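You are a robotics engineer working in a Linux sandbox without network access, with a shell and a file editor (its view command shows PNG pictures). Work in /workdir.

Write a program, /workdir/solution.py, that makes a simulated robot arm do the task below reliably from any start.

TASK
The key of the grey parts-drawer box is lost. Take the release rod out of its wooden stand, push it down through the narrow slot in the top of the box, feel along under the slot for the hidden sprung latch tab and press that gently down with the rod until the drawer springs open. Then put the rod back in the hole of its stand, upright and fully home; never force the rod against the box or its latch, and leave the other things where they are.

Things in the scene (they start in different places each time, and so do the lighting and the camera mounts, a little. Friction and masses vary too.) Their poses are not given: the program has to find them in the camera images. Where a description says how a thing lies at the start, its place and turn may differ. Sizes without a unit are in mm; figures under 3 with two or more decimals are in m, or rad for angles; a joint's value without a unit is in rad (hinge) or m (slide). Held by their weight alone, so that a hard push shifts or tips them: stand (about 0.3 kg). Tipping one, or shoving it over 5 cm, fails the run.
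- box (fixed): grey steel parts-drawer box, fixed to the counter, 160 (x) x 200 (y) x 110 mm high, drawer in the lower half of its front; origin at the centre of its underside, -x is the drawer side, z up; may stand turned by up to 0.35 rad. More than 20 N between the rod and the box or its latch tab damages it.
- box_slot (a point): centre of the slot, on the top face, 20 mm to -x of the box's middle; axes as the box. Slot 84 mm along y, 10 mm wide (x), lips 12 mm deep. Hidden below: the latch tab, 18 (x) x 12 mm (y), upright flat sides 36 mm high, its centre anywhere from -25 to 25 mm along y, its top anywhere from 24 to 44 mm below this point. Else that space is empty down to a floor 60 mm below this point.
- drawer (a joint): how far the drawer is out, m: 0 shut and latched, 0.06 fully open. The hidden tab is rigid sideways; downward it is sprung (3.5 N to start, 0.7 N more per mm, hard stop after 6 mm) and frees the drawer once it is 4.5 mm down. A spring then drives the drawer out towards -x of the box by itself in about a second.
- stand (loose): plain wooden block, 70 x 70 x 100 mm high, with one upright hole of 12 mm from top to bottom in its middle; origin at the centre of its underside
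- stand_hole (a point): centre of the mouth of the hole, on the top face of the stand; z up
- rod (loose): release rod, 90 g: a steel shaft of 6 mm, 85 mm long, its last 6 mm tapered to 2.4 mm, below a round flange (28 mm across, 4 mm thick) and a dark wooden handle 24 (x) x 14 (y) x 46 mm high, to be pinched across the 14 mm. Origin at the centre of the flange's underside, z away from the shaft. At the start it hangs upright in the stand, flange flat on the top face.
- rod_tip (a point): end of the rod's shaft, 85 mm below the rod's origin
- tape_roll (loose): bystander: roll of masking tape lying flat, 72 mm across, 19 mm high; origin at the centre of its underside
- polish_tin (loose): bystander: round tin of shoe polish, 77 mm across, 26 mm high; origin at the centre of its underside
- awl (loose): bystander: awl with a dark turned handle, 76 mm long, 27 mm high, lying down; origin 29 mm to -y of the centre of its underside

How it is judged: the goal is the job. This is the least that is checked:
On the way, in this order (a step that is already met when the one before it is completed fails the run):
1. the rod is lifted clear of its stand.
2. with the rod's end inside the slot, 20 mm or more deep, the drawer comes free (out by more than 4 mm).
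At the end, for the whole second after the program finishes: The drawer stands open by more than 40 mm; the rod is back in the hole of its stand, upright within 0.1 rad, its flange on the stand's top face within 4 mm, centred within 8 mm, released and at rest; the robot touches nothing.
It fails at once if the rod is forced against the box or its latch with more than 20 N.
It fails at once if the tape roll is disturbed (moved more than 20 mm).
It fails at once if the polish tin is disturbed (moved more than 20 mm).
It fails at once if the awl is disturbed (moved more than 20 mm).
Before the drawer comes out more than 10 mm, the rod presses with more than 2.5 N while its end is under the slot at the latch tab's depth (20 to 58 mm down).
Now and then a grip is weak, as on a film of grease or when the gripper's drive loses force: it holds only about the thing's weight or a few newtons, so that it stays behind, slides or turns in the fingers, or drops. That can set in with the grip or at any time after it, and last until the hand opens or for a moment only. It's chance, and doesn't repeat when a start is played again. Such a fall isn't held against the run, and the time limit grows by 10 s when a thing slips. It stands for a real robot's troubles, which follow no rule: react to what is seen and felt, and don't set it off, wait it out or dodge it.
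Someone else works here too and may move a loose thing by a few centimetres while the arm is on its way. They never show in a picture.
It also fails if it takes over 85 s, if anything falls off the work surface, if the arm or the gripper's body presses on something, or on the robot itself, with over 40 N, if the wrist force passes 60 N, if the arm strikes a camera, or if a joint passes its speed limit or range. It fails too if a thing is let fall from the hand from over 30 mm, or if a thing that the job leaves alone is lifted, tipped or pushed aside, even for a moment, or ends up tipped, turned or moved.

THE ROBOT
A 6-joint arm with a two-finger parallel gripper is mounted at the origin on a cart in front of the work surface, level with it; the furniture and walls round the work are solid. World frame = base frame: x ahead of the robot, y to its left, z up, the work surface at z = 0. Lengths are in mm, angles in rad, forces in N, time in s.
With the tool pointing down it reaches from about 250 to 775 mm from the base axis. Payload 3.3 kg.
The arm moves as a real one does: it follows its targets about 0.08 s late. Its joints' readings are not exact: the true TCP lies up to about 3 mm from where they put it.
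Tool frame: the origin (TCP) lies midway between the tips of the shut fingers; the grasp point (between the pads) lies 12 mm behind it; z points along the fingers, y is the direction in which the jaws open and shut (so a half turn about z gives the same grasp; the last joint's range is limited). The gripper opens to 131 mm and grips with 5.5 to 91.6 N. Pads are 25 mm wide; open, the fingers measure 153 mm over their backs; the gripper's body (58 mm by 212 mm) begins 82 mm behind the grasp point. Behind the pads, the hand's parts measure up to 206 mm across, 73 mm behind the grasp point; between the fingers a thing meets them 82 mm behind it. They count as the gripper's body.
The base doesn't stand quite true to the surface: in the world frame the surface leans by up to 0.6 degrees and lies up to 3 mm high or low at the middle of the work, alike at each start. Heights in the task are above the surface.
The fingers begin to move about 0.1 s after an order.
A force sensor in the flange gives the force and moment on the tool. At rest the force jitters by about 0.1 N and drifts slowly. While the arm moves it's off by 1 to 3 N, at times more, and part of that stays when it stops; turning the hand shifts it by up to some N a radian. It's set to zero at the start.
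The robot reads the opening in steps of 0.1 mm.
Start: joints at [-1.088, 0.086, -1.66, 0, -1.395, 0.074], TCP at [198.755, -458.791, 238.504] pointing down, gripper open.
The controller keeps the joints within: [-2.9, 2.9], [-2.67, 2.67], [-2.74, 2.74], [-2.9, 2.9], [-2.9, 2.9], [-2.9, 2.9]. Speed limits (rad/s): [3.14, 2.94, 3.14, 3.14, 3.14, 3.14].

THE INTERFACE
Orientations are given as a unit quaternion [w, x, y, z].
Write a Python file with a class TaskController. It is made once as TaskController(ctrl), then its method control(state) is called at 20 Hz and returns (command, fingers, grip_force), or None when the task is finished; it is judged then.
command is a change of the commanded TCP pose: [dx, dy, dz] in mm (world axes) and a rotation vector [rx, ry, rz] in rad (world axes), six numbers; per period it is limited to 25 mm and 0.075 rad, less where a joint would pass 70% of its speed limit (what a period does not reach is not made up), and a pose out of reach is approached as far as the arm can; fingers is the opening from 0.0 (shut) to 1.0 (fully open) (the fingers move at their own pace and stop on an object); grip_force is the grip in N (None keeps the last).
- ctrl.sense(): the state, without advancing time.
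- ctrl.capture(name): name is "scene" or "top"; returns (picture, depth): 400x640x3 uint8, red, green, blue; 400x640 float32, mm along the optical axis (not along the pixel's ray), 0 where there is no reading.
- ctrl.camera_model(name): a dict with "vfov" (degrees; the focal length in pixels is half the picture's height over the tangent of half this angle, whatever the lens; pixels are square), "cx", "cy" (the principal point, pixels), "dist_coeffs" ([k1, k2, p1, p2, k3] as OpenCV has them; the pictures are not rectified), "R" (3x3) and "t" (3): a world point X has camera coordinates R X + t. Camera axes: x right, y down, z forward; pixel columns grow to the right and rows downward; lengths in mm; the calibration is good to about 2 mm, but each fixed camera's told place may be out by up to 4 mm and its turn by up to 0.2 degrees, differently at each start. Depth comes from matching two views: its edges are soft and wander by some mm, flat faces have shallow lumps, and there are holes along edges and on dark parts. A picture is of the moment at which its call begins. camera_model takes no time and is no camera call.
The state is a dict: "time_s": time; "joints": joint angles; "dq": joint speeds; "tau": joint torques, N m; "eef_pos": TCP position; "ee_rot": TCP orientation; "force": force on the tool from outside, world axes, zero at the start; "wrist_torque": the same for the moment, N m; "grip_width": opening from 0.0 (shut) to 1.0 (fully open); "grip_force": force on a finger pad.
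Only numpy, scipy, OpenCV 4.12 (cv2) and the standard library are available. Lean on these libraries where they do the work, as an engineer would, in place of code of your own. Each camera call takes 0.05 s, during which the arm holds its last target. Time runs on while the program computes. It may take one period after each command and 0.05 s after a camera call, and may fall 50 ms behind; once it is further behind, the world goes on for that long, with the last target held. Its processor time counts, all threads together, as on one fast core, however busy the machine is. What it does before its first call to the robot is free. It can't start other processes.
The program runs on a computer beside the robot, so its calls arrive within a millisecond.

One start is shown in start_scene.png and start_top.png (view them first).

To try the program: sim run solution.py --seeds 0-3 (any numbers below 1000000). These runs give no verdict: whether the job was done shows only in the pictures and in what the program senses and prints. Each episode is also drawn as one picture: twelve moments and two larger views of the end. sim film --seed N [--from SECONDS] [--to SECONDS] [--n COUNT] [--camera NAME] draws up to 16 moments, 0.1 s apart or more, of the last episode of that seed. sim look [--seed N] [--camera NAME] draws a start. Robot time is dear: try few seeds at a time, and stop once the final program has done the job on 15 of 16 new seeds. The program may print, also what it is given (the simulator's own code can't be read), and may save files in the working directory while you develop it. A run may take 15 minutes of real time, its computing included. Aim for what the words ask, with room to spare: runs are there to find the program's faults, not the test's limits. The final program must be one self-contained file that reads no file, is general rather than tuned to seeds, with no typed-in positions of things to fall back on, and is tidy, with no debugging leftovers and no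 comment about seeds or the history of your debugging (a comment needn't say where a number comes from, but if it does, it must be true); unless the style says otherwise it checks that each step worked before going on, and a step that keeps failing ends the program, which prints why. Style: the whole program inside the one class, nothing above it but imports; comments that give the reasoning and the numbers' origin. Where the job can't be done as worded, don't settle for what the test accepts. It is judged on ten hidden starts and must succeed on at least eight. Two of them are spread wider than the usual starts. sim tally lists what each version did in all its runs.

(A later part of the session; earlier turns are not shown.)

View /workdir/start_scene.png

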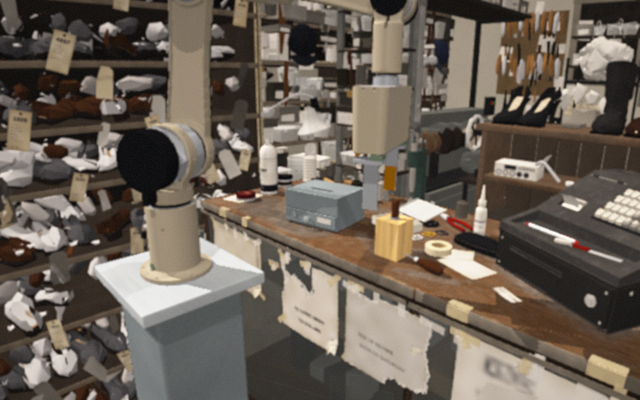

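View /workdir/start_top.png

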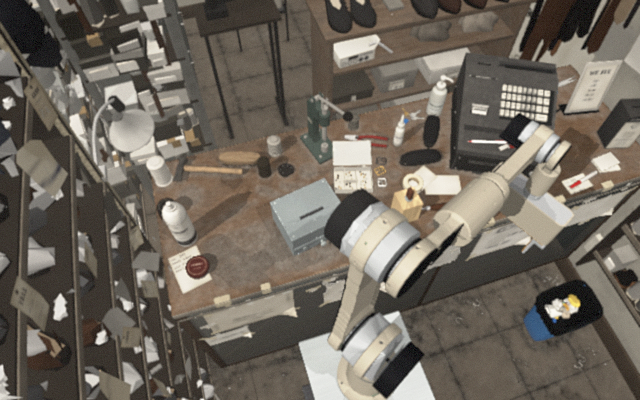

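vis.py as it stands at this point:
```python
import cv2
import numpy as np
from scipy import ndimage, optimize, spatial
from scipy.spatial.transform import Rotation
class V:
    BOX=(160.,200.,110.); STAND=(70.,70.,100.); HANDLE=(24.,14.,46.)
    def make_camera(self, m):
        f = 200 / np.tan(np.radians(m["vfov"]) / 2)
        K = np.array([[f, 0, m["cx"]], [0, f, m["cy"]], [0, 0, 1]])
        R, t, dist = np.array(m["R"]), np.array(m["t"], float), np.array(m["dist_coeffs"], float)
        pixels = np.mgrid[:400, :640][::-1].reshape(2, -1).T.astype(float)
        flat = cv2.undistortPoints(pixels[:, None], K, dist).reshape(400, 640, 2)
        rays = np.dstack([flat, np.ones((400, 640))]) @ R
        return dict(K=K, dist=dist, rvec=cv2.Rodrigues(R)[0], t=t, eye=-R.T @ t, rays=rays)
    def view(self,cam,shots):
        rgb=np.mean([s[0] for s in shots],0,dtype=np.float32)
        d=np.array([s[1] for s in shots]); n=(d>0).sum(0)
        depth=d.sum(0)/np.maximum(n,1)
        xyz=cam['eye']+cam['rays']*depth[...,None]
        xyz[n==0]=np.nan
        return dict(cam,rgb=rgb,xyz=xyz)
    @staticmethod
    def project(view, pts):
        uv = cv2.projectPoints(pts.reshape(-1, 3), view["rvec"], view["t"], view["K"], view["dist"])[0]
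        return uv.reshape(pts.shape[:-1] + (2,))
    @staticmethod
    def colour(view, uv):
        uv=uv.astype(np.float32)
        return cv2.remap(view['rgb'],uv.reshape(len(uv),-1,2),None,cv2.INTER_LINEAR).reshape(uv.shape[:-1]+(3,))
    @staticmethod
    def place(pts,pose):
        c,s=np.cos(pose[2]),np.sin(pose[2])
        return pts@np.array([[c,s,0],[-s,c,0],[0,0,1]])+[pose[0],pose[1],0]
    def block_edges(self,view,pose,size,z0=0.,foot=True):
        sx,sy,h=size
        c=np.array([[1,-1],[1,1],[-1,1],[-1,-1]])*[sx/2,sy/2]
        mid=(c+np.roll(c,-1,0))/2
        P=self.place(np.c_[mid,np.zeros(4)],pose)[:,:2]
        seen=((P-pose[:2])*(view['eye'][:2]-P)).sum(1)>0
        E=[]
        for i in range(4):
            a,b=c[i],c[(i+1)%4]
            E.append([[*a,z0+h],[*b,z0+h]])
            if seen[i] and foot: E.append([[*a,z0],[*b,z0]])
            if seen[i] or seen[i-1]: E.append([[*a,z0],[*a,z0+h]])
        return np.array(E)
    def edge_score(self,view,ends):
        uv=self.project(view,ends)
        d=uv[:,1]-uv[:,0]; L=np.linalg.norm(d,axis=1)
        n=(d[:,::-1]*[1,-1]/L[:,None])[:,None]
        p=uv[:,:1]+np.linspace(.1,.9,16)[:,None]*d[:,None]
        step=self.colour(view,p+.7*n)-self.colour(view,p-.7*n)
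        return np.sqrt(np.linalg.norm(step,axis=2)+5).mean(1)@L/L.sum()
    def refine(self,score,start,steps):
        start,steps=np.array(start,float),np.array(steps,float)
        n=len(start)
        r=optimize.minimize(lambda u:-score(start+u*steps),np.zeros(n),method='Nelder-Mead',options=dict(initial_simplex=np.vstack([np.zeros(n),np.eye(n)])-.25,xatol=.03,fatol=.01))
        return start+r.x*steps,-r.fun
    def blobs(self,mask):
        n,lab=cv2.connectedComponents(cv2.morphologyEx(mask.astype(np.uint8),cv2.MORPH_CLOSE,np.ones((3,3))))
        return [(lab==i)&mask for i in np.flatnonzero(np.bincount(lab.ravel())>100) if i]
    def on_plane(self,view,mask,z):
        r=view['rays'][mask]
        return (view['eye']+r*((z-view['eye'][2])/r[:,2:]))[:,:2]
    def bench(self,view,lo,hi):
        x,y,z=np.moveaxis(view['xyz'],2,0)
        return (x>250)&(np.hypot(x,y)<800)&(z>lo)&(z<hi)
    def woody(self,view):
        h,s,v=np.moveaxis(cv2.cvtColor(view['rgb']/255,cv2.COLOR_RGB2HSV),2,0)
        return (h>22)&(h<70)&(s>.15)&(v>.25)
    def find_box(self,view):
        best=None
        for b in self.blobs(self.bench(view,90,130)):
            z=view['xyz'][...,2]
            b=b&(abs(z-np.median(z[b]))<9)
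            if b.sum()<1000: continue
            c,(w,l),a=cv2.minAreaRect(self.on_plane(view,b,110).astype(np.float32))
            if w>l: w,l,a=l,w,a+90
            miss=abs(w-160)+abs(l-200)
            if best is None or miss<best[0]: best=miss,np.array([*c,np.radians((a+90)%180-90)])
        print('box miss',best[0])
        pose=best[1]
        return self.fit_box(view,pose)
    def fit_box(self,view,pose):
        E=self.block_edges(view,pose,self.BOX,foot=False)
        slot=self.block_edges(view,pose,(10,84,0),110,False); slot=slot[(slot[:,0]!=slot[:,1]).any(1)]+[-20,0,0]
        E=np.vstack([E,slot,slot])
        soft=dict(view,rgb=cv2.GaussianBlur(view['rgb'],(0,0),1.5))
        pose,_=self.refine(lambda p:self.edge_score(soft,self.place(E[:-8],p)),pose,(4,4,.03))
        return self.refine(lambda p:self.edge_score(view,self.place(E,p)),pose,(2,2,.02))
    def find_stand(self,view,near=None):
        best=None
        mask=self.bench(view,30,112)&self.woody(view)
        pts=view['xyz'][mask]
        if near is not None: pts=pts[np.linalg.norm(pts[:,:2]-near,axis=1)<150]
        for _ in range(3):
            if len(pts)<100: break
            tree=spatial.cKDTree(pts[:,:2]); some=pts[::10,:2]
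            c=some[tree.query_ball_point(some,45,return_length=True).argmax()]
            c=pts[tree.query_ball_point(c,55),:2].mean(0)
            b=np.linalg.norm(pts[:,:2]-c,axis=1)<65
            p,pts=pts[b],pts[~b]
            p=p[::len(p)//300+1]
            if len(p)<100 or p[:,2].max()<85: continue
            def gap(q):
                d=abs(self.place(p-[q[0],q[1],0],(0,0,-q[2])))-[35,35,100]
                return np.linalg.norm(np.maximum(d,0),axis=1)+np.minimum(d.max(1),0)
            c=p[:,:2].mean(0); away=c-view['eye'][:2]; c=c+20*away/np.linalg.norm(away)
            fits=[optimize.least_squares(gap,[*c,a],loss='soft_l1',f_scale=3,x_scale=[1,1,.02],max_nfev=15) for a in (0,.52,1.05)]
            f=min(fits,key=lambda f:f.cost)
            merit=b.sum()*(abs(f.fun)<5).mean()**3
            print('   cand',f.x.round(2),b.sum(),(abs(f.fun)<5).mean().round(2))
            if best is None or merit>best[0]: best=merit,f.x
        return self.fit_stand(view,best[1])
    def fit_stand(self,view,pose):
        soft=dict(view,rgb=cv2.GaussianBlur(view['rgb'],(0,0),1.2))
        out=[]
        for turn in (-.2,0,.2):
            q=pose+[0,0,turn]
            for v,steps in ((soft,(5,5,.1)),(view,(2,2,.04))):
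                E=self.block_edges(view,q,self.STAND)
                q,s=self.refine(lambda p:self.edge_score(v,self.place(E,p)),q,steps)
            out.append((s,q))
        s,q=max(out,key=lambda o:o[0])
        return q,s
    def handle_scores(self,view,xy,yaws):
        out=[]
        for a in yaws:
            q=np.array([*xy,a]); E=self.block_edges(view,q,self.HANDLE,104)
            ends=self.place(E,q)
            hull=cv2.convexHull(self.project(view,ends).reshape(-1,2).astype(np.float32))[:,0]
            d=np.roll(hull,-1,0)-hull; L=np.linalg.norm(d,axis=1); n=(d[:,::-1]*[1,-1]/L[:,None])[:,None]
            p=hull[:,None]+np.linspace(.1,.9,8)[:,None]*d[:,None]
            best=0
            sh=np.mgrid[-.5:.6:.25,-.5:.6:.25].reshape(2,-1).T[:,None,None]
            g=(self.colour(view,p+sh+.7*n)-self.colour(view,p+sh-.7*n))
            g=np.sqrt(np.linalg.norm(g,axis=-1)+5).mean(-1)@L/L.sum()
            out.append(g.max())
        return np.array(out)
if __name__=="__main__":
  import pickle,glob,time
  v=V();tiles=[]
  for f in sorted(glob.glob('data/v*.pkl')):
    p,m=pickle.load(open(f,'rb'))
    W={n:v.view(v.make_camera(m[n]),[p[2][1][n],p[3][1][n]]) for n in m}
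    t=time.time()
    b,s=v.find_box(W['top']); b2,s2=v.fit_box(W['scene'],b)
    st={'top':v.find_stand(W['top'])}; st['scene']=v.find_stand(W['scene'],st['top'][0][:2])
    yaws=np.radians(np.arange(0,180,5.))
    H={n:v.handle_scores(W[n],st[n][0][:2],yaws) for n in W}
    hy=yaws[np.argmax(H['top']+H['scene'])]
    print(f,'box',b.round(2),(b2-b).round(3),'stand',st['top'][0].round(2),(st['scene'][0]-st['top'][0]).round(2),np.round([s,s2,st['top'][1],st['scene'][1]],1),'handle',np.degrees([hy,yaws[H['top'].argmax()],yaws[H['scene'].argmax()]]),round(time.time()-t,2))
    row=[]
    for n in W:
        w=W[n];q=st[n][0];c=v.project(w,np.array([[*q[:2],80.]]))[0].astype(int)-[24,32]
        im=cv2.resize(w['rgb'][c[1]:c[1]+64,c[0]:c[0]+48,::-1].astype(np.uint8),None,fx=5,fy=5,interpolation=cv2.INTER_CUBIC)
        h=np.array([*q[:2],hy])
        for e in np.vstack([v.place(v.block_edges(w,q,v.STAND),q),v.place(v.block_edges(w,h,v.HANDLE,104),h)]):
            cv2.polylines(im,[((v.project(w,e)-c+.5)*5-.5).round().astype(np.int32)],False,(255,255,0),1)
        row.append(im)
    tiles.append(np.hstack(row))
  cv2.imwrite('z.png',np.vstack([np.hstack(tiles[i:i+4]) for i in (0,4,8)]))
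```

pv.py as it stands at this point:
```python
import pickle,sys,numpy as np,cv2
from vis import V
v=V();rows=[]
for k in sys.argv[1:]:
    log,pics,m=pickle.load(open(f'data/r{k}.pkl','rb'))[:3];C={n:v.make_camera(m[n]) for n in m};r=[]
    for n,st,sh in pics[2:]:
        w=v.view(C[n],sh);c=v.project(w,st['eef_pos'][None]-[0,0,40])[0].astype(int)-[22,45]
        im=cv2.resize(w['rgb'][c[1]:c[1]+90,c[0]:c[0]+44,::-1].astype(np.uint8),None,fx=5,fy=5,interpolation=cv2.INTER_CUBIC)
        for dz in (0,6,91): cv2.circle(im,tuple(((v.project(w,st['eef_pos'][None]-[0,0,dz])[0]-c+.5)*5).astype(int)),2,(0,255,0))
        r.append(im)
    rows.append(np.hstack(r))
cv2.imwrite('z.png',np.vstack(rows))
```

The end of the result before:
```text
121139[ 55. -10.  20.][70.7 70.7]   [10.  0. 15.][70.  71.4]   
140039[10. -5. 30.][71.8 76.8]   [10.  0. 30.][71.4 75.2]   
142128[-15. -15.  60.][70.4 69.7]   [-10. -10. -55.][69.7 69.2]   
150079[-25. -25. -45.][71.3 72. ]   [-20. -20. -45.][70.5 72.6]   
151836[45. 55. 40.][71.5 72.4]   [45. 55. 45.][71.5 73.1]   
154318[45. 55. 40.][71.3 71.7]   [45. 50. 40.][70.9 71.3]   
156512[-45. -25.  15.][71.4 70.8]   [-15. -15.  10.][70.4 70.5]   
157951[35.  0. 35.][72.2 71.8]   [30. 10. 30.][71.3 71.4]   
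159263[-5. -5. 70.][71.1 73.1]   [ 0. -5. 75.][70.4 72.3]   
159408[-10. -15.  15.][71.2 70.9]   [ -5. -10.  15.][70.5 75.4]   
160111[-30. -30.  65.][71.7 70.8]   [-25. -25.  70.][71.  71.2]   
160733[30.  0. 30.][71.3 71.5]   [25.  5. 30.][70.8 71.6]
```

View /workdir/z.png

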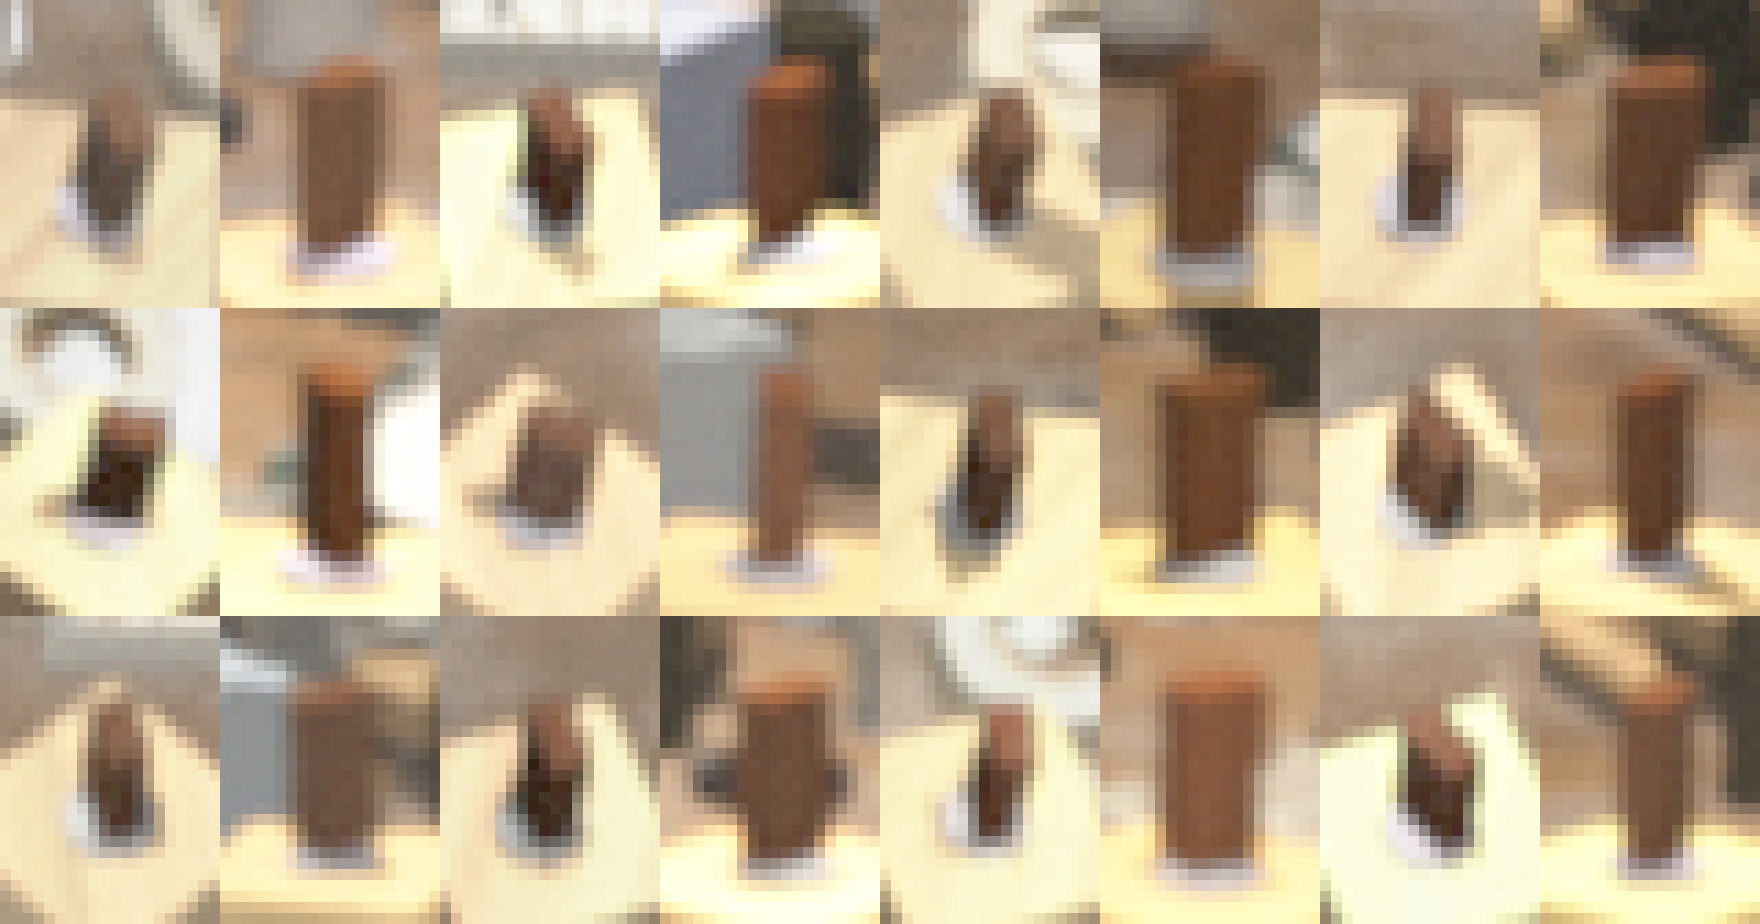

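```bash
cd /workdir; cat > solution.py <<'E'
import cv2
import numpy as np
from scipy import optimize, spatial
from scipy.spatial.transform import Rotation


class TaskController:
    """Opens the latched drawer with the release rod and puts the rod back.

    The cameras (about 3 mm a pixel) place things to a few millimetres; touch does the rest.
    The job is one generator, job(), which yields a command per period. Lengths are in mm.
    """

    class Failed(Exception):
        """A step keeps failing; the text says why."""

    class Dropped(Exception):
        """The rod has left the fingers."""

    # From the task's description.
    PERIOD = 0.05
    FULL_OPENING = 131.0
    BOX = (160.0, 200.0, 110.0)
    STAND = (70.0, 70.0, 100.0)
    HANDLE = (24.0, 14.0, 46.0)
    FLANGE = 4.0
    SHAFT = 85.0
    SLOT_X = -20.0
    UP = np.array([0.0, 0.0, 1.0])

    # With the hand drawn in beside the base, the arm hides the counter from neither camera.
    LOOK_AT, LOOK_YAW = (65.0, -280.0, 300.0), -1.3
    GRIP = 60.0
    # The fingertips hold 2 mm above the flange: the rod has little room to turn or ride up.
    HOLD = FLANGE + 2.0
    # Opened this far, the fingers clear the flange and their tips land on the stand's top.
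    OPEN = 44.0
    # Carried this high over the box, the rod clears it however far it has slid in the fingers.
    CARRY = 45.0
    # A rigid touch peaks at about 1.3 N per mm/s (measured): 5 mm/s stays far below 20 N.
    TOUCH_SPEED = 5.0
    FEEL_SPEED = 10.0
    # Above the force reading's wander in slow moves (up to 1 N), below the tab's 3.5 N.
    TOUCH_FORCE = 2.2
    # From the force sensor to the TCP, as the ratio of moment to force in touches shows it.
    SENSOR_BACK = 210.0
    # The full shaft meets even the lowest tab (44 + 6 of taper), well off the floor (60).
    SWEEP_DEPTH = 53.0
    # Still guided by the lips (12), yet above the highest tab (24).
    CROSS_DEPTH = 17.0

    def __init__(self, ctrl):
        self.ctrl = ctrl
        self.cameras = {n: self.make_camera(ctrl.camera_model(n)) for n in ("top", "scene")}
        self.state = ctrl.sense()
        self.pos = np.array(self.state["eef_pos"], float)  # commanded pose
        self.rot = Rotation.from_quat(self.state["ee_rot"], scalar_first=True)
        self.yaw = 0.0
        self.opening, self.grip = self.FULL_OPENING, self.GRIP
        self.holding = False
        self.tip = np.zeros(3)  # the point that is steered, in the tool frame: TCP or rod's end
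        self.lean = 0.0  # turn of the held rod about the jaws' axis
        self.zero = np.zeros(6)  # force and moment read in free air
        self.steps = self.job()

    def control(self, state):
        self.state = state
        try:
            command = next(self.steps)
        except StopIteration:
            return None
        except self.Failed as why:
            self.say(f"stopped: {why}")
            return None
        return command, self.opening / self.FULL_OPENING, self.grip

    def say(self, text):
        print(f"{self.state['time_s']:5.1f} s  {text}")

    # ------------------------------------------------------------------ the job

    def job(self):
        yield from self.survey()
        for _ in range(5):
            try:
                yield from self.take_rod()
                yield from self.open_drawer()
                yield from self.put_back()
                return
            except self.Dropped:
                self.say("the rod has left the fingers")
                self.holding = False
                self.tip, self.lean = np.zeros(3), 0.0
                yield from self.wait(1.0)
                self.look("scene"), self.look("top")
                raise self.Failed("dropped")

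    def survey(self):
        """Finds the box, the stand and the handle's turn."""
        first = self.look("scene")
        yield from self.move(self.LOOK_AT, self.LOOK_YAW)
        top, scene = self.look("top"), self.look("scene")
        self.empty_scenes = [first["rgb"], scene["rgb"]]
        box = self.find_box(top)
        stand = self.find_stand(top)
        self.stand_seen = self.find_stand(scene, stand[:2])
        self.box = np.r_[self.fuse(box, self.fit_box(scene, box)), box[2]]
        self.hole = np.r_[self.fuse(stand, self.stand_seen), self.STAND[2]]
        self.across = np.array([np.cos(box[2]), np.sin(box[2]), 0.0])
        self.along = np.cross(self.UP, self.across)
        self.slot = np.r_[self.box[:2], self.BOX[2]] + self.SLOT_X * self.across
        self.turns = np.radians(np.arange(-90.0, 90.0, 2.5))
        self.turn_scores = self.handle_scores(top, stand) + self.handle_scores(scene, self.stand_seen)
        middle = np.r_[self.stand_seen[:2], self.STAND[2] + 27] + np.outer(np.linspace(-12, 12, 9), self.UP)
        self.handle_colour = np.median(self.sample(scene["rgb"], self.project(scene, middle)), axis=0)
        self.say(f"slot at {self.slot.round(1)}, stand's hole at {self.hole.round(1)}")

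    def follow_stand(self, view):
        """Updates the hole's place by the stand's shift in the scene camera, in which that
        camera's own error cancels. Tells whether the stand has clearly moved."""
        now = self.find_stand(view, self.stand_seen[:2])
        shift = now[:2] - self.stand_seen[:2]
        moved = np.linalg.norm(shift) > 5
        if moved:
            self.say(f"the stand has moved by {shift.round(1)}")
            turn = (now[2] - self.stand_seen[2] + np.pi / 4) % (np.pi / 2) - np.pi / 4
            self.turns = self.turns + turn
            self.stand_seen[2] = now[2]
        else:
            # Along this camera's slanting view, changing shadows alone are worth 2 to 3 mm.
            side = self.sideways(now)[:2]
            shift = side * (shift @ side)
        self.stand_seen[:2] += shift
        self.hole[:2] += shift
        return moved

    def take_rod(self):
        """Pinches the handle and lifts the rod out of the stand."""
        for _ in range(5):
            self.opening = self.OPEN
            self.stand_yaw = self.turns[self.turn_scores.argmax()]
            above = self.FLANGE + self.HANDLE[2] + 18
            yield from self.move(self.hole + above * self.UP, self.stand_yaw)
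            if self.follow_stand(self.look("scene")):
                continue
            # The fingertips find the stand's top, and with it the height of the flange.
            yield from self.move(self.hole + above * self.UP)
            yield from self.tare()
            early = yield from self.creep(-self.UP, above - 9, 40, lambda f: f[2] > 5)
            if early or not (yield from self.creep(-self.UP, 18, 7, self.pressed)):
                self.say("the stand's top is not where it was seen")
                yield from self.rise(self.hole[2] + above)
                continue
            self.slot[2] += self.touched[2] - self.hole[2]
            self.hole[2] = self.touched[2]
            if (yield from self.pinch()):
                break
        else:
            raise self.Failed("could not pinch the handle")
        # The grip is checked while the shaft is still deep in the hole.
        yield from self.draw_out(self.hole[2], (-50, -15), np.eye(3) - np.outer(self.UP, self.UP))
        yield from self.rise(self.slot[2] + self.CARRY)

    def pinch(self):
        """Closes on the handle. One pinched askew jams, and the width tells by how much."""
        for _ in range(4):
            yield from self.move(self.hole + self.HOLD * self.UP, self.stand_yaw)
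            width = yield from self.set_fingers(0.0)
            self.say(f"pinched {width:.1f} mm at yaw {np.degrees(self.stand_yaw):.0f}")
            if abs(width - self.HANDLE[1]) < 1.5:
                self.take_hold()
                return True
            yield from self.set_fingers(self.OPEN)
            if width < self.HANDLE[1]:
                break
            off = self.turns - self.stand_yaw
            expected = self.HANDLE[0] * abs(np.sin(off)) + self.HANDLE[1] * abs(np.cos(off))
            self.turn_scores = self.turn_scores - ((expected - width) / 4) ** 2
            self.stand_yaw = self.turns[self.turn_scores.argmax()]
        yield from self.rise(self.hole[2] + 70)
        return False

    def take_hold(self):
        self.holding = True
        self.tip, self.lean = np.array([0.0, 0.0, self.SHAFT + self.HOLD]), 0.0
        self.slide = 0.0

    def draw_out(self, rim, stages, give):
        """Raises the rod's end to the given heights over the rim of its hole or slot, looking
        at the grip at each. If the rod has slid, it is set down there and gripped afresh."""
        for _ in range(3):
            for height in stages:
                way = rim + height - self.target()[2]
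                if way > 1:
                    yield from self.creep(self.UP, way, 35, give=give)
                    if self.slipped():
                        break
            else:
                return
            yield from self.regrip(give)
        raise self.Failed("the rod keeps sliding in the fingers")

    def slipped(self):
        slide = self.handle_showing(self.look("scene", 1))
        weak = self.state["grip_force"] < self.GRIP / 3
        if slide > self.slide + 7 or weak:
            self.say(f"the grip is weak: {slide:.0f} mm of handle show, grip {self.state['grip_force']:.0f} N")
            return True
        return False

    def regrip(self, give):
        """Lowers the rod onto whatever is under it in its hole or slot, lets the loosened fingers
        run down the handle to the flange, and pinches again."""
        yield from self.creep(-self.UP, 90, self.FEEL_SPEED, self.pressed, give)
        self.holding = False
        yield from self.set_fingers(self.HANDLE[1] + 4)
        if not (yield from self.creep(-self.UP, 50, 8, self.pressed)):
            raise self.Dropped
        yield from self.rise(self.touched[2] + self.HOLD - self.FLANGE)
        width = yield from self.set_fingers(0.0)
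        if abs(width - self.HANDLE[1]) > 3:
            raise self.Dropped
        self.take_hold()
        self.say("gripped afresh")

    def check_rod(self):
        """Measures, in free air, how the rod now sits in the fingers. Returns how far its end is
        seen to the side of where it should be, as a vector."""
        view = self.look("scene")
        slide = self.handle_showing(view)
        if slide > self.slide + 7:
            self.say(f"the rod has slid {slide:.0f} mm")
            self.tip = self.tip + (slide - self.slide) * self.rod_axis()
            self.slide = slide
        offset, tilt = self.shaft_line(view)
        self.say(f"rod: slide {slide:.0f} offset {offset:.1f} tilt {tilt:.3f}")
        side = self.sideways(self.pos)
        if abs(tilt) > 0.04:
            # The rod can only turn in the plane of the pads: show that plane to the camera.
            yaw = self.yaw
            yield from self.move(self.target(), np.arctan(side[1] / side[0]))
            _, tilt = self.shaft_line(self.look("scene"))
            turn = Rotation.from_euler("y", tilt * np.sign(self.rot.apply([1, 0, 0]) @ side))
            self.say(f"the rod has turned by {tilt:.2f} rad")
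            pivot = np.array([0.0, 0.0, self.slide / 2 - 20])  # middle of the handle's held part
            self.tip = pivot + turn.apply(self.tip - pivot)
            self.lean += turn.as_rotvec()[1]
            yield from self.move(self.target(), yaw)
            offset, _ = self.shaft_line(self.look("scene"))
        return offset * side

    def open_drawer(self):
        """Finds the tab by touch and presses it until the drawer is seen to come out."""
        # With the jaws along the slot, the tab's side pushes the rod against a pad, not across it.
        lips = np.outer(self.across, self.across)
        yield from self.move(self.slot + self.CARRY * self.UP, self.box[2])
        yield from self.check_rod()
        yield from self.touch_box()
        yield from self.enter(self.slot, [d * self.across for d in (0, 5.5, -5.5, 11, -11)], lips, "slot")
        for _ in range(6):
            side = yield from self.feel_for_tab(lips)
            if side == 0:
                side = yield from self.press_tab(lips)
                if side is None:
                    break
            # The tab's middle is 9 mm (its half width and the shaft's) from a touch on its side.
            spot = self.touched @ self.along + 8.5 * side
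            yield from self.creep(-side * self.along, 2.5 * abs(side), self.FEEL_SPEED, give=lips)
            yield from self.draw_out(self.slot[2], (-35, -self.CROSS_DEPTH), lips)
            way = spot - self.target() @ self.along
            yield from self.creep(np.sign(way) * self.along, abs(way), 15, self.blocked(np.sign(way)), lips)
        else:
            raise self.Failed("the latch does not let go")
        yield from self.draw_out(self.slot[2], (-self.CROSS_DEPTH,), lips)
        yield from self.creep(self.UP, self.CROSS_DEPTH + 3, 35, give=lips)
        yield from self.rise(self.slot[2] + self.CARRY)
        if self.drawer_out() < 45:
            raise self.Failed("the drawer is free but has not run out")
        yield from self.check_rod()

    def touch_box(self):
        """Touches the lid beside the slot, so that depths in the slot are known exactly."""
        yield from self.move(self.slot + 18 * self.across + (7 + self.slide / 5) * self.UP)
        yield from self.tare()
        if not (yield from self.creep(-self.UP, 25, self.TOUCH_SPEED, self.pressed)):
            raise self.Failed("the box's lid is not where it was seen")
        self.say(f"lid at {self.touched[2] - self.slot[2]:.1f}")
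        self.slot[2] = self.touched[2]
        yield from self.rise(self.slot[2] + 3)

    def enter(self, mouth, offsets, give, name):
        """Tries the spots round the mouth until the rod's tapered end goes in."""
        offsets = list(offsets)
        for _ in range(len(offsets) + 2):
            if not offsets:
                break
            offset = offsets.pop(0)
            yield from self.move(mouth + offset + 3 * self.UP)
            if not (yield from self.creep(-self.UP, 12, self.TOUCH_SPEED, self.pressed, give)):
                return
            self.say(f"missed the {name} at {offset.round(1)}, z {self.touched[2]-mouth[2]:.1f}, f {self.felt.round(1)}")
            push = give @ self.felt
            if np.linalg.norm(push) > 0.55 * self.felt[2]:
                # The taper is on the edge, which pushes it towards the opening.
                offsets.insert(0, offset + 3 * push / np.linalg.norm(push))
            yield from self.rise(mouth[2] + 3)
        raise self.Failed(f"could not find the {name}")

    def blocked(self, side):
        """A test for the tab's side, met going along the slot; rubbing on a lip doesn't count."""
        return lambda f: -side * f @ self.along > 0.6 + 0.7 * abs(f @ self.across)

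    def glanced(self, f):
        """Whether the taper is on the tab's edge: on its top the force is nearly vertical."""
        return abs(f @ self.along) > 0.7 + 0.45 * max(f[2], 0) + 0.7 * abs(f @ self.across)

    def feel_for_tab(self, lips):
        """Goes down, then along. Returns 0 on top of the tab, else the side (+1, -1) it is on."""
        way = self.target()[2] - self.slot[2] + self.SWEEP_DEPTH
        if (yield from self.creep(-self.UP, way, self.FEEL_SPEED,
                                  lambda f: self.pressed(f) or self.glanced(f), lips)):
            self.say(f"met the tab {self.slot[2] - self.touched[2]:.1f} mm down, f {self.felt.round(1)}")
            return -np.sign(self.felt @ self.along) if self.glanced(self.felt) else 0
        # The rod meets the tab within 16 mm of the middle, and the slot's ends at 39 mm.
        for side in (1, -1):
            way = 25 + side * (self.slot - self.target()) @ self.along
            if (yield from self.creep(side * self.along, way, 12, self.blocked(side), lips)):
                self.say(f"met the tab's side at {(self.touched - self.slot) @ self.along:.1f} mm, f {self.felt.round(1)}")
                return side
        raise self.Failed("found no tab under the slot")

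    def press_tab(self, lips):
        """Presses until the drawer comes out (returns None), the rod slips off (returns the side
        the tab is on) or the force says that this is no use (returns 0)."""
        # The tab lets go at 4.5 mm and 6.7 N and stops at 6 mm. The further steps allow for the
        # rod riding up to the flange.
        def stop(f):
            return f[2] > 11 or self.glanced(f)

        for way in (5.2, 1.0, 1.0, 1.0):
            stopped = yield from self.creep(-self.UP, way, 4, stop, lips)
            yield from self.wait(0.5)
            self.say(f"pressed {way} f {self.load().round(1)} out {self.drawer_out():.0f}")
            if self.drawer_out() > 15:
                self.say("the drawer is free")
                return None
            if stopped:
                break
        return -np.sign(self.felt @ self.along) if stopped and self.glanced(self.felt) else 0

    def put_back(self):
        """Sinks the rod into the stand until its flange rests there, and lets go."""
        level = np.eye(3) - np.outer(self.UP, self.UP)
        yield from self.move(np.r_[self.hole[:2], self.slot[2] + self.CARRY], self.stand_yaw)
        if self.follow_stand(self.look("scene")):
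            yield from self.move(np.r_[self.hole[:2], self.target()[2]])
        mouth = self.hole - (yield from self.check_rod())
        yield from self.move(mouth + (5 + self.slide / 5) * self.UP)
        yield from self.tare()
        ring = [6.5 * np.array([np.cos(a), np.sin(a), 0]) for a in np.arange(6) * np.pi / 3]
        yield from self.enter(mouth, [np.zeros(3)] + ring, level, "stand's hole")
        way = self.target()[2] - mouth[2] + self.SHAFT - 5 - self.slide / 5
        if not (yield from self.creep(-self.UP, way, 25, lambda f: f[2] > 3, level)):
            yield from self.creep(-self.UP, 15, self.TOUCH_SPEED, self.pressed, level)
        self.say(f"home {self.touched[2] - mouth[2] + self.SHAFT:.1f} at {(self.touched - self.hole).round(1)}")
        self.holding = False
        yield from self.set_fingers(self.OPEN)
        self.tip, self.lean = np.zeros(3), 0.0
        yield from self.rise(self.hole[2] + 90)
        self.look("scene")

    # ------------------------------------------------------------------ motion and touch

    def rod_axis(self):
        return np.array([np.sin(self.lean), 0.0, np.cos(self.lean)])

    def target(self):
        """Where the steered point is commanded to be."""
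        return self.pos + self.rot.apply(self.tip)

    def actual(self):
        """Where the joints say it is."""
        return self.state["eef_pos"] + Rotation.from_quat(self.state["ee_rot"], scalar_first=True).apply(self.tip)

    def step(self, pos, rot=None):
        """One period. Every move passes here, so this is where the grip is watched."""
        rot = self.rot if rot is None else rot
        command = np.r_[pos - self.pos, (rot * self.rot.inv()).as_rotvec()]
        self.pos, self.rot = pos, rot
        yield command
        if self.holding and self.width() < self.HANDLE[1] - 4:
            raise self.Dropped

    def width(self):
        return self.state["grip_width"] * self.FULL_OPENING

    def wait(self, seconds):
        for _ in range(round(seconds / self.PERIOD)):
            yield from self.step(self.pos)

    def move(self, goal, yaw=None):
        """A smooth move of the steered point through free space, the rod upright."""
        start, rot = self.target(), self.rot
        way, turn = np.asarray(goal) - start, np.zeros(3)
        if yaw is not None:
            self.yaw = yaw
            turn = (Rotation.from_euler("yxz", [-self.lean, np.pi, yaw]) * rot.inv()).as_rotvec()
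        length = np.linalg.norm(way)
        # At most 450 mm/s, 1500 mm/s^2 and 1.2 rad/s: within the limits of a command.
        seconds = max(1.5 * length / 450, np.sqrt(6 * length / 1500), 1.5 * np.linalg.norm(turn) / 1.2)
        count = int(seconds / self.PERIOD) + 1
        for u in np.arange(1, count + 1) / count:
            u = u * u * (3 - 2 * u)
            now = Rotation.from_rotvec(u * turn) * rot
            yield from self.step(start + u * way - now.apply(self.tip), now)
        # Joint friction leaves the arm some millimetres behind for a moment.
        for _ in range(14):
            yield from self.step(self.pos)
            if np.linalg.norm(self.pos - self.state["eef_pos"]) < 0.9 and abs(self.state["dq"]).max() < 0.02:
                break

    def rise(self, height):
        yield from self.move(np.r_[self.target()[:2], height])

    def set_fingers(self, opening):
        self.opening = opening
        yield from self.wait(0.5)
        return self.width()

    def tare(self):
        readings = []
        for _ in range(6):
            yield from self.step(self.pos)
            readings.append(np.r_[self.state["force"], self.state["wrist_torque"]])
        self.zero = np.mean(readings[1:], axis=0)

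    def load(self):
        """The force on the steered point. Its level part is taken from the moment, which at this
        lever is about ten times quieter than the force reading."""
        reading = np.r_[self.state["force"], self.state["wrist_torque"]] - self.zero
        x, y, z = self.rot.apply(self.tip + [0, 0, self.SENSOR_BACK]) / 1000
        up, mx, my = reading[2:5]
        return np.array([(my + x * up) / z, (y * up - mx) / z, up])

    def pressed(self, f):
        return f[2] > self.TOUCH_FORCE

    def creep(self, direction, way, speed, stop=None, give=None):
        """A straight move that ends early, returning True, once stop(force) holds. In the
        directions onto which the matrix give projects, the rod yields to what it rubs on."""
        gone, pace, resting = 0.0, 0.0, 0
        while resting < 3:  # the arm is two periods behind
            # 150 mm/s^2 keeps the hand's inertia out of the force reading.
            pace = min(speed, pace + 150 * self.PERIOD, np.sqrt(300 * max(way - gone, 0)))
            advance = min(pace * self.PERIOD, way - gone)
            gone += advance
            resting += advance < 1e-6
            shift = advance * direction
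            if give is not None:
                f = self.load()
                push = np.linalg.norm(give @ f)
                # Pressing down bends the arm, which gives up to 0.3 of that force sideways.
                if push > 0.3 + 0.35 * max(f[2] - 1, 0):
                    shift = shift + 0.2 * give @ f / push
            yield from self.step(self.pos + shift)
            self.felt, self.touched = self.load(), self.actual()
            if stop is not None and stop(self.felt):
                # Take back the lead that the target has on the arm.
                yield from self.step(self.pos + direction * ((self.touched - self.target()) @ direction))
                return True
        return False

    # ------------------------------------------------------------------ vision

    @staticmethod
    def make_camera(model):
        f = 200 / np.tan(np.radians(model["vfov"]) / 2)
        K = np.array([[f, 0, model["cx"]], [0, f, model["cy"]], [0, 0, 1]])
        R, t, dist = (np.array(model[key], float) for key in ("R", "t", "dist_coeffs"))
        pixels = np.mgrid[:400, :640][::-1].reshape(2, -1).T.astype(float)
        flat = cv2.undistortPoints(pixels[:, None], K, dist).reshape(400, 640, 2)
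        rays = (np.dstack([flat, np.ones((400, 640))]) @ R).astype(np.float32)
        return dict(K=K, dist=dist, rvec=cv2.Rodrigues(R)[0], t=t, eye=-R.T @ t, rays=rays)

    def look(self, name, count=2):
        """The camera with a picture ("rgb") and world points ("xyz"), averaged against noise."""
        camera = self.cameras[name]
        pictures, depths = zip(*(self.ctrl.capture(name) for _ in range(count)))
        depth = np.mean(depths, axis=0)
        depth[np.min(depths, axis=0) == 0] = np.nan
        xyz = camera["eye"].astype(np.float32) + camera["rays"] * depth[..., None]
        return dict(camera, rgb=np.mean(pictures, axis=0, dtype=np.float32), xyz=xyz)

    @staticmethod
    def project(view, points):
        uv = cv2.projectPoints(points.reshape(-1, 3), view["rvec"], view["t"], view["K"], view["dist"])[0]
        return uv.reshape(points.shape[:-1] + (2,))

    @staticmethod
    def sample(picture, uv):
        values = cv2.remap(picture, uv.astype(np.float32).reshape(len(uv), -1, 2), None, cv2.INTER_LINEAR)
        return values.reshape(uv.shape[:-1] + picture.shape[2:])

    @staticmethod
    def place(points, pose):
        """From a thing's frame to the world; a pose is (x, y, yaw)."""
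        c, s = np.cos(pose[2]), np.sin(pose[2])
        return points @ np.array([[c, s, 0], [-s, c, 0], [0, 0, 1]]) + [pose[0], pose[1], 0]

    def local(self, points, pose):
        return self.place(points - [pose[0], pose[1], 0], (0, 0, -pose[2]))

    def sideways(self, point):
        """The level direction across the scene camera's line of sight: the one it measures well."""
        x, y = point[:2] - self.cameras["scene"]["eye"][:2]
        return np.array([y, -x, 0]) / np.hypot(x, y)

    def fuse(self, from_top, from_scene):
        """The two cameras' errors are independent: average them where both measure well."""
        side = self.sideways(from_top)[:2]
        return from_top[:2] + side * ((from_scene - from_top)[:2] @ side) / 2

    def block_edges(self, view, pose, size, base=0.0, foot=True):
        """The edges of an upright block that the camera can see, in the block's frame."""
        corners = np.array([[1, -1], [1, 1], [-1, 1], [-1, -1]]) * size[:2] / 2
        middles = (corners + np.roll(corners, -1, axis=0)) / 2
        facing = (middles * (self.local(view["eye"], pose)[:2] - middles)).sum(axis=1) > 0
        top, edges = base + size[2], []
        for i, (a, b) in enumerate(zip(corners, np.roll(corners, -1, axis=0))):
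            edges.append([[*a, top], [*b, top]])
            if facing[i] and foot:
                edges.append([[*a, base], [*b, base]])
            if size[2] and (facing[i] or facing[i - 1]):
                edges.append([[*a, base], [*a, top]])
        return np.array(edges)

    def contrast(self, picture, lines):
        """The mean change of colour across lines in a picture; the root tames glaring edges."""
        way = lines[:, 1] - lines[:, 0]
        length = np.linalg.norm(way, axis=1)
        normal = (way[:, ::-1] * [0.7, -0.7] / length[:, None])[:, None]
        uv = lines[:, :1] + np.linspace(0.1, 0.9, 16)[:, None] * way[:, None]
        change = np.linalg.norm(self.sample(picture, uv + normal) - self.sample(picture, uv - normal), axis=2)
        return np.sqrt(change + 5).mean(axis=1) @ length / length.sum()

    def fit_edges(self, view, picture, edges, pose, reach):
        """The pose near the given one that lays the edges on the most contrast, and that contrast."""
        def cost(u):
            return -self.contrast(picture, self.project(view, self.place(edges, pose + u * reach)))

        simplex = np.vstack([np.zeros(3), np.eye(3)]) - 0.25
        best = optimize.minimize(cost, np.zeros(3), method="Nelder-Mead",
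                                 options=dict(initial_simplex=simplex, xatol=0.03, fatol=0.01))
        return pose + best.x * reach, -best.fun

    @staticmethod
    def in_reach(view, low, high):
        x, y, z = np.moveaxis(view["xyz"], 2, 0)
        return (x > 250) & (x * x + y * y < 800 ** 2) & (z > low) & (z < high)

    def find_box(self, view):
        """The flat patch at the lid's height whose outline is nearest the lid's."""
        height, found = view["xyz"][..., 2], []
        mask = self.in_reach(view, self.BOX[2] - 20, self.BOX[2] + 20)
        _, labels = cv2.connectedComponents(cv2.morphologyEx(mask.astype(np.uint8), cv2.MORPH_CLOSE, np.ones((3, 3))))
        for label in np.flatnonzero(np.bincount(labels[mask]) > 1000):  # the lid fills some 3000 pixels
            patch = mask & (labels == label)
            rays = view["rays"][patch & (abs(height - np.median(height[patch])) < 9)]
            flat = view["eye"] + rays * (self.BOX[2] - view["eye"][2]) / rays[:, 2:]
            centre, (short, long), angle = cv2.minAreaRect(flat[:, :2].astype(np.float32))
            if short > long:
                short, long, angle = long, short, angle + 90
            # Of the two ways round, the one with the drawer towards the robot.
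            found.append((abs(short - self.BOX[0]) + abs(long - self.BOX[1]), *centre, np.radians((angle + 90) % 180 - 90)))
        if not found or min(found)[0] > 70:
            raise self.Failed("the box is not to be seen")
        return self.fit_box(view, np.array(min(found)[1:]))

    def fit_box(self, view, pose):
        edges = self.block_edges(view, pose, self.BOX, foot=False)
        slot = self.block_edges(view, pose, (10, 84, 0), self.BOX[2], foot=False) + [self.SLOT_X, 0, 0]
        pose, _ = self.fit_edges(view, cv2.GaussianBlur(view["rgb"], (0, 0), 1.5), edges, pose, (4, 4, 0.03))
        return self.fit_edges(view, view["rgb"], np.vstack([edges, slot, slot]), pose, (2, 2, 0.02))[0]

    def find_stand(self, view, near=None):
        """The cluster of wood-yellow points that fits the stand's shape best, refined on its edges."""
        hue, saturation, value = cv2.split(cv2.cvtColor(view["rgb"] / 255, cv2.COLOR_RGB2HSV))
        wood = (hue > 22) & (hue < 70) & (saturation > 0.15) & (value > 0.25)
        points = view["xyz"][wood & self.in_reach(view, 30, self.STAND[2] + 12)].astype(float)
        if near is not None:
            points = points[np.linalg.norm(points[:, :2] - near, axis=1) < 150]
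        found = []
        for _ in range(3):
            if len(points) < 100:
                break
            tree, seeds = spatial.cKDTree(points[:, :2]), points[::10, :2]
            centre = seeds[tree.query_ball_point(seeds, 45, return_length=True).argmax()]
            centre = points[tree.query_ball_point(centre, 55), :2].mean(axis=0)
            inside = np.linalg.norm(points[:, :2] - centre, axis=1) < 65
            cluster, points = points[inside][::inside.sum() // 300 + 1], points[~inside]
            if len(cluster) < 100 or cluster[:, 2].max() < 85:
                continue

            def gap(pose):
                out = abs(self.local(cluster, pose)) - np.multiply(self.STAND, (0.5, 0.5, 1))
                return np.linalg.norm(np.maximum(out, 0), axis=1) + np.minimum(out.max(axis=1), 0)

            away = centre - view["eye"][:2]  # only the near faces are seen
            centre = centre + 20 * away / np.linalg.norm(away)
            fit = min((optimize.least_squares(gap, [*centre, yaw], loss="soft_l1", f_scale=3,
                                              x_scale=(1, 1, 0.02), max_nfev=15)
                       for yaw in np.radians([0, 30, 60])), key=lambda fit: fit.cost)
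            found.append((inside.sum() * np.mean(abs(fit.fun) < 5) ** 3, *fit.x))
        if not found:
            raise self.Failed("the stand is not to be seen")
        soft, fits = cv2.GaussianBlur(view["rgb"], (0, 0), 1.2), []
        for turn in (-0.2, 0, 0.2):  # depth gives the turn only roughly
            pose = np.array(max(found)[1:]) + [0, 0, turn]
            for picture, reach in ((soft, (5, 5, 0.1)), (view["rgb"], (2, 2, 0.04))):
                pose, score = self.fit_edges(view, picture, self.block_edges(view, pose, self.STAND), pose, reach)
            fits.append((score, *pose))
        return np.array(max(fits)[1:])

    def handle_scores(self, view, stand):
        """For each of self.turns, how well the outline of a handle in the stand fits the picture."""
        # In linear light, blur doesn't make the dark handle look thinner than it is.
        picture, scores = 255 * (view["rgb"] / 255) ** 2.2, []
        shifts = np.mgrid[-1:2, -1:2].reshape(2, -1).T * 0.4
        for turn in self.turns:
            pose = (*stand[:2], turn)
            edges = self.block_edges(view, pose, self.HANDLE, self.STAND[2] + self.FLANGE)
            hull = cv2.convexHull(self.project(view, self.place(edges, pose)).reshape(-1, 2).astype(np.float32))[:, 0]
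            lines = np.stack([hull, np.roll(hull, -1, axis=0)], axis=1)
            scores.append(max(self.contrast(picture, lines + shift) for shift in shifts))
        return np.array(scores)

    def as_seen(self, view, points):
        """The scene camera's pixels for points in the arm's coordinates. The stand, known in
        both, ties the two together."""
        return self.project(view, points + np.r_[self.stand_seen[:2], self.STAND[2]] - self.hole)

    def handle_showing(self, view):
        """How far the rod has slid, by the length of handle that shows below the fingertips."""
        down = np.arange(6.0, 48.0)  # the near finger hides what is above
        fingertips = self.actual() + (self.SHAFT + self.HOLD + self.slide) * self.UP
        points = fingertips - down[:, None, None] * self.UP + np.linspace(-4, 4, 5)[:, None] * self.sideways(self.pos)
        rgb = self.sample(view["rgb"], self.as_seen(view, points)) + 1
        redness = (rgb[..., 0] - rgb[..., 1]) / rgb[..., 0]
        own = (self.handle_colour[0] - self.handle_colour[1]) / self.handle_colour[0]
        # The grey shaft or flange in a row rules it out, whatever is behind.
        rows = ((redness > 0.6 * own) & (rgb[..., 0] < 1.6 * self.handle_colour[0])).all(axis=1)
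        run = np.cumsum(rows - 0.5)
        return down[run.argmax()] - 2 if run.max() > 1 else 0.0

    def shaft_line(self, view):
        """The held shaft as a thin line that pictures without it lack: the sideways offset of
        its end from where it should be, and its tilt, as the scene camera sees them."""
        change = np.min([np.linalg.norm(view["rgb"] - empty, axis=2) for empty in self.empty_scenes], axis=0)
        ridge = cv2.filter2D(np.minimum(change, 60), -1, np.array([[-0.5, 0, 0, 1, 0, 0, -0.5]]))
        side, end = self.sideways(self.pos), self.actual()
        heights = np.linspace(8, self.SHAFT - 10, 24)
        axis = self.as_seen(view, end + heights[:, None] * self.UP)
        pixel = self.as_seen(view, end + side) - self.as_seen(view, end)
        tops, tilts = (a.ravel() for a in np.meshgrid(np.arange(-12, 12.1, 0.5), np.arange(-0.3, 0.301, 0.01)))
        aside = tops[:, None] + tilts[:, None] * (self.SHAFT - heights)
        best = self.sample(ridge, axis + aside[..., None] * pixel).mean(axis=1).argmax()
        return tops[best] + tilts[best] * self.SHAFT, tilts[best]

    def drawer_out(self):
        """How far the drawer's front stands out, from the camera that has the better view of it."""
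        reach = [0.0]
        for name in self.cameras:
            view = self.look(name, 1)
            x, y, z = self.local(view["xyz"][self.in_reach(view, 22, 50)], self.box).T
            out = -x - self.BOX[0] / 2
            out = out[(out > -10) & (out < 75) & (abs(y) > 20) & (abs(y) < 70)]  # beside the knob
            if len(out) > 25:
                reach.append(np.percentile(out, 75))
        return max(reach)
E
cat > hook.py <<'E'

import pickle as _pk, traceback as _tb
_Base=TaskController
class _C:
    def __init__(s,c,o): s.c,s.o=c,o
    def __getattr__(s,k): return getattr(s.c,k)
    def capture(s,n):
        r=s.c.capture(n); s.o._pics.append((n,getattr(s.o,'state',None),[r])); return r
class TaskController(_Base):
    def __init__(s,c):
        s._pics=[];s._log=[]; super().__init__(_C(c,s))
    def control(s,st):
        s._log.append((st,s.pos.copy()))
        try: r=super().control(st)
        except Exception: print(_tb.format_exc()); r=None
        if r is not None and 'inject' in globals(): r=inject(s,st,r)
        if r is None or st['time_s']>84.3 and not hasattr(s,'_d'):
            s._d=1
            m={n:s.ctrl.camera_model(n) for n in s.cameras}; k=int(abs(m['top']['t'][0])*1000); print('log',k)
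            _pk.dump((s._log,s._pics,m,{a:b for a,b in vars(s).items() if isinstance(b,(np.ndarray,float))}),open(f'data/r{k}.pkl','wb'))
        return r
E
cat > go.sh <<'E'
cat solution.py hook.py $2 > dev.py; sim run dev.py --seeds $1 | grep -v -e drawn -e printed: | sed 's/peaks (.*limit)://'
E
df -h /workdir | tail -1; sh go.sh 1-4
```

```text
/dev/vda        252G  2.5G   79G   4% /
seed 1: ran (56.44 s, 0.64 s of it while the program computed)
   {'wrist_N': 8.45, 'joint_speed': 0.35}
      1.8 s  slot at [439.3 177.  110. ], stand's hole at [ 404.1 -200.1  100. ]
      9.3 s  pinched 13.7 mm at yaw -15
     15.2 s  rod: slide 0 offset -2.7 tilt -0.020
     17.9 s  lid at 0.9
     31.8 s  met the tab's side at -5.8 mm, f [-0.9  2.4  0.1]
     37.1 s  met the tab 35.7 mm down, f [-0.5 -0.1  5.5]
     39.0 s  pressed 5.2 f [-1.  -0.5  8.5] out 6
     40.1 s  pressed 1.0 f [-0.5 -0.3  7. ] out 64
     40.1 s  the drawer is free
     43.5 s  rod: slide 0 offset -2.0 tilt -0.030
     45.3 s  rod: slide 0 offset -1.0 tilt 0.000
     53.8 s  home 0.2 at [  0.8  -1.  -84.8]
    log 156512
seed 2: ran (46.69 s, 1.04 s of it while the program computed)
   {'wrist_N': 10.88, 'joint_speed': 0.62}
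      1.7 s  slot at [466.8 182.2 110. ], stand's hole at [ 395.3 -150.4  100. ]
     10.2 s  pinched 13.7 mm at yaw 30
     16.0 s  rod: slide 0 offset -6.2 tilt -0.020
     18.8 s  lid at 0.9
     25.3 s  met the tab 29.6 mm down, f [-0.7 -0.1  5.6]
     27.2 s  pressed 5.2 f [-1.3 -0.1  8.9] out 9
     28.3 s  pressed 1.0 f [-0.8 -0.2  7.5] out 69
     28.3 s  the drawer is free
     31.5 s  rod: slide 0 offset -4.2 tilt 0.050
     32.4 s  the rod has turned by 0.03 rad
     35.3 s  rod: slide 0 offset -0.8 tilt -0.010
     43.8 s  home 0.3 at [  2.2   1.  -84.7]
    log 157951
seed 3: ran (60.3 s, 1.05 s of it while the program computed)
   {'wrist_N': 8.08, 'joint_speed': 0.36}
      1.8 s  slot at [476.  128.6 110. ], stand's hole at [ 439.7 -178.   100. ]
     10.3 s  pinched 13.7 mm at yaw -20
     15.8 s  rod: slide 0 offset -2.5 tilt 0.000
     18.5 s  lid at 0.7
     32.8 s  met the tab's side at -11.8 mm, f [-0.1  1.4  0.6]
     38.0 s  met the tab 35.6 mm down, f [-0.8 -0.1  6.2]
     40.0 s  pressed 5.2 f [-1.6 -0.3  8.8] out 8
     41.1 s  pressed 1.0 f [-0.5 -0.3  7.3] out 66
     41.1 s  the drawer is free
     44.4 s  rod: slide 0 offset -2.0 tilt 0.000
     46.1 s  rod: slide 0 offset 0.9 tilt 0.040
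     47.3 s  the rod has turned by 0.03 rad
     57.6 s  home 0.4 at [  1.7  -2.1 -84.6]
    log 150079
seed 4: ran (46.49 s, 0.74 s of it while the program computed)
   {'wrist_N': 9.62, 'joint_speed': 0.53}
      1.7 s  slot at [515.  219.1 110. ], stand's hole at [ 451.5 -129.8  100. ]
     10.0 s  pinched 13.7 mm at yaw 20
     15.8 s  rod: slide 0 offset -1.3 tilt 0.020
     18.6 s  lid at 0.9
     25.9 s  met the tab 36.6 mm down, f [-0.3 -0.1  3.7]
     27.8 s  pressed 5.2 f [-1.2 -0.4  9. ] out 5
     28.9 s  pressed 1.0 f [-0.8 -0.4  7.1] out 63
     28.9 s  the drawer is free
     32.3 s  rod: slide 0 offset -3.4 tilt -0.040
     34.3 s  rod: slide 0 offset -1.5 tilt 0.000
     43.7 s  home 0.2 at [  1.2  -1.4 -84.8]
    log 160733
4 run
```

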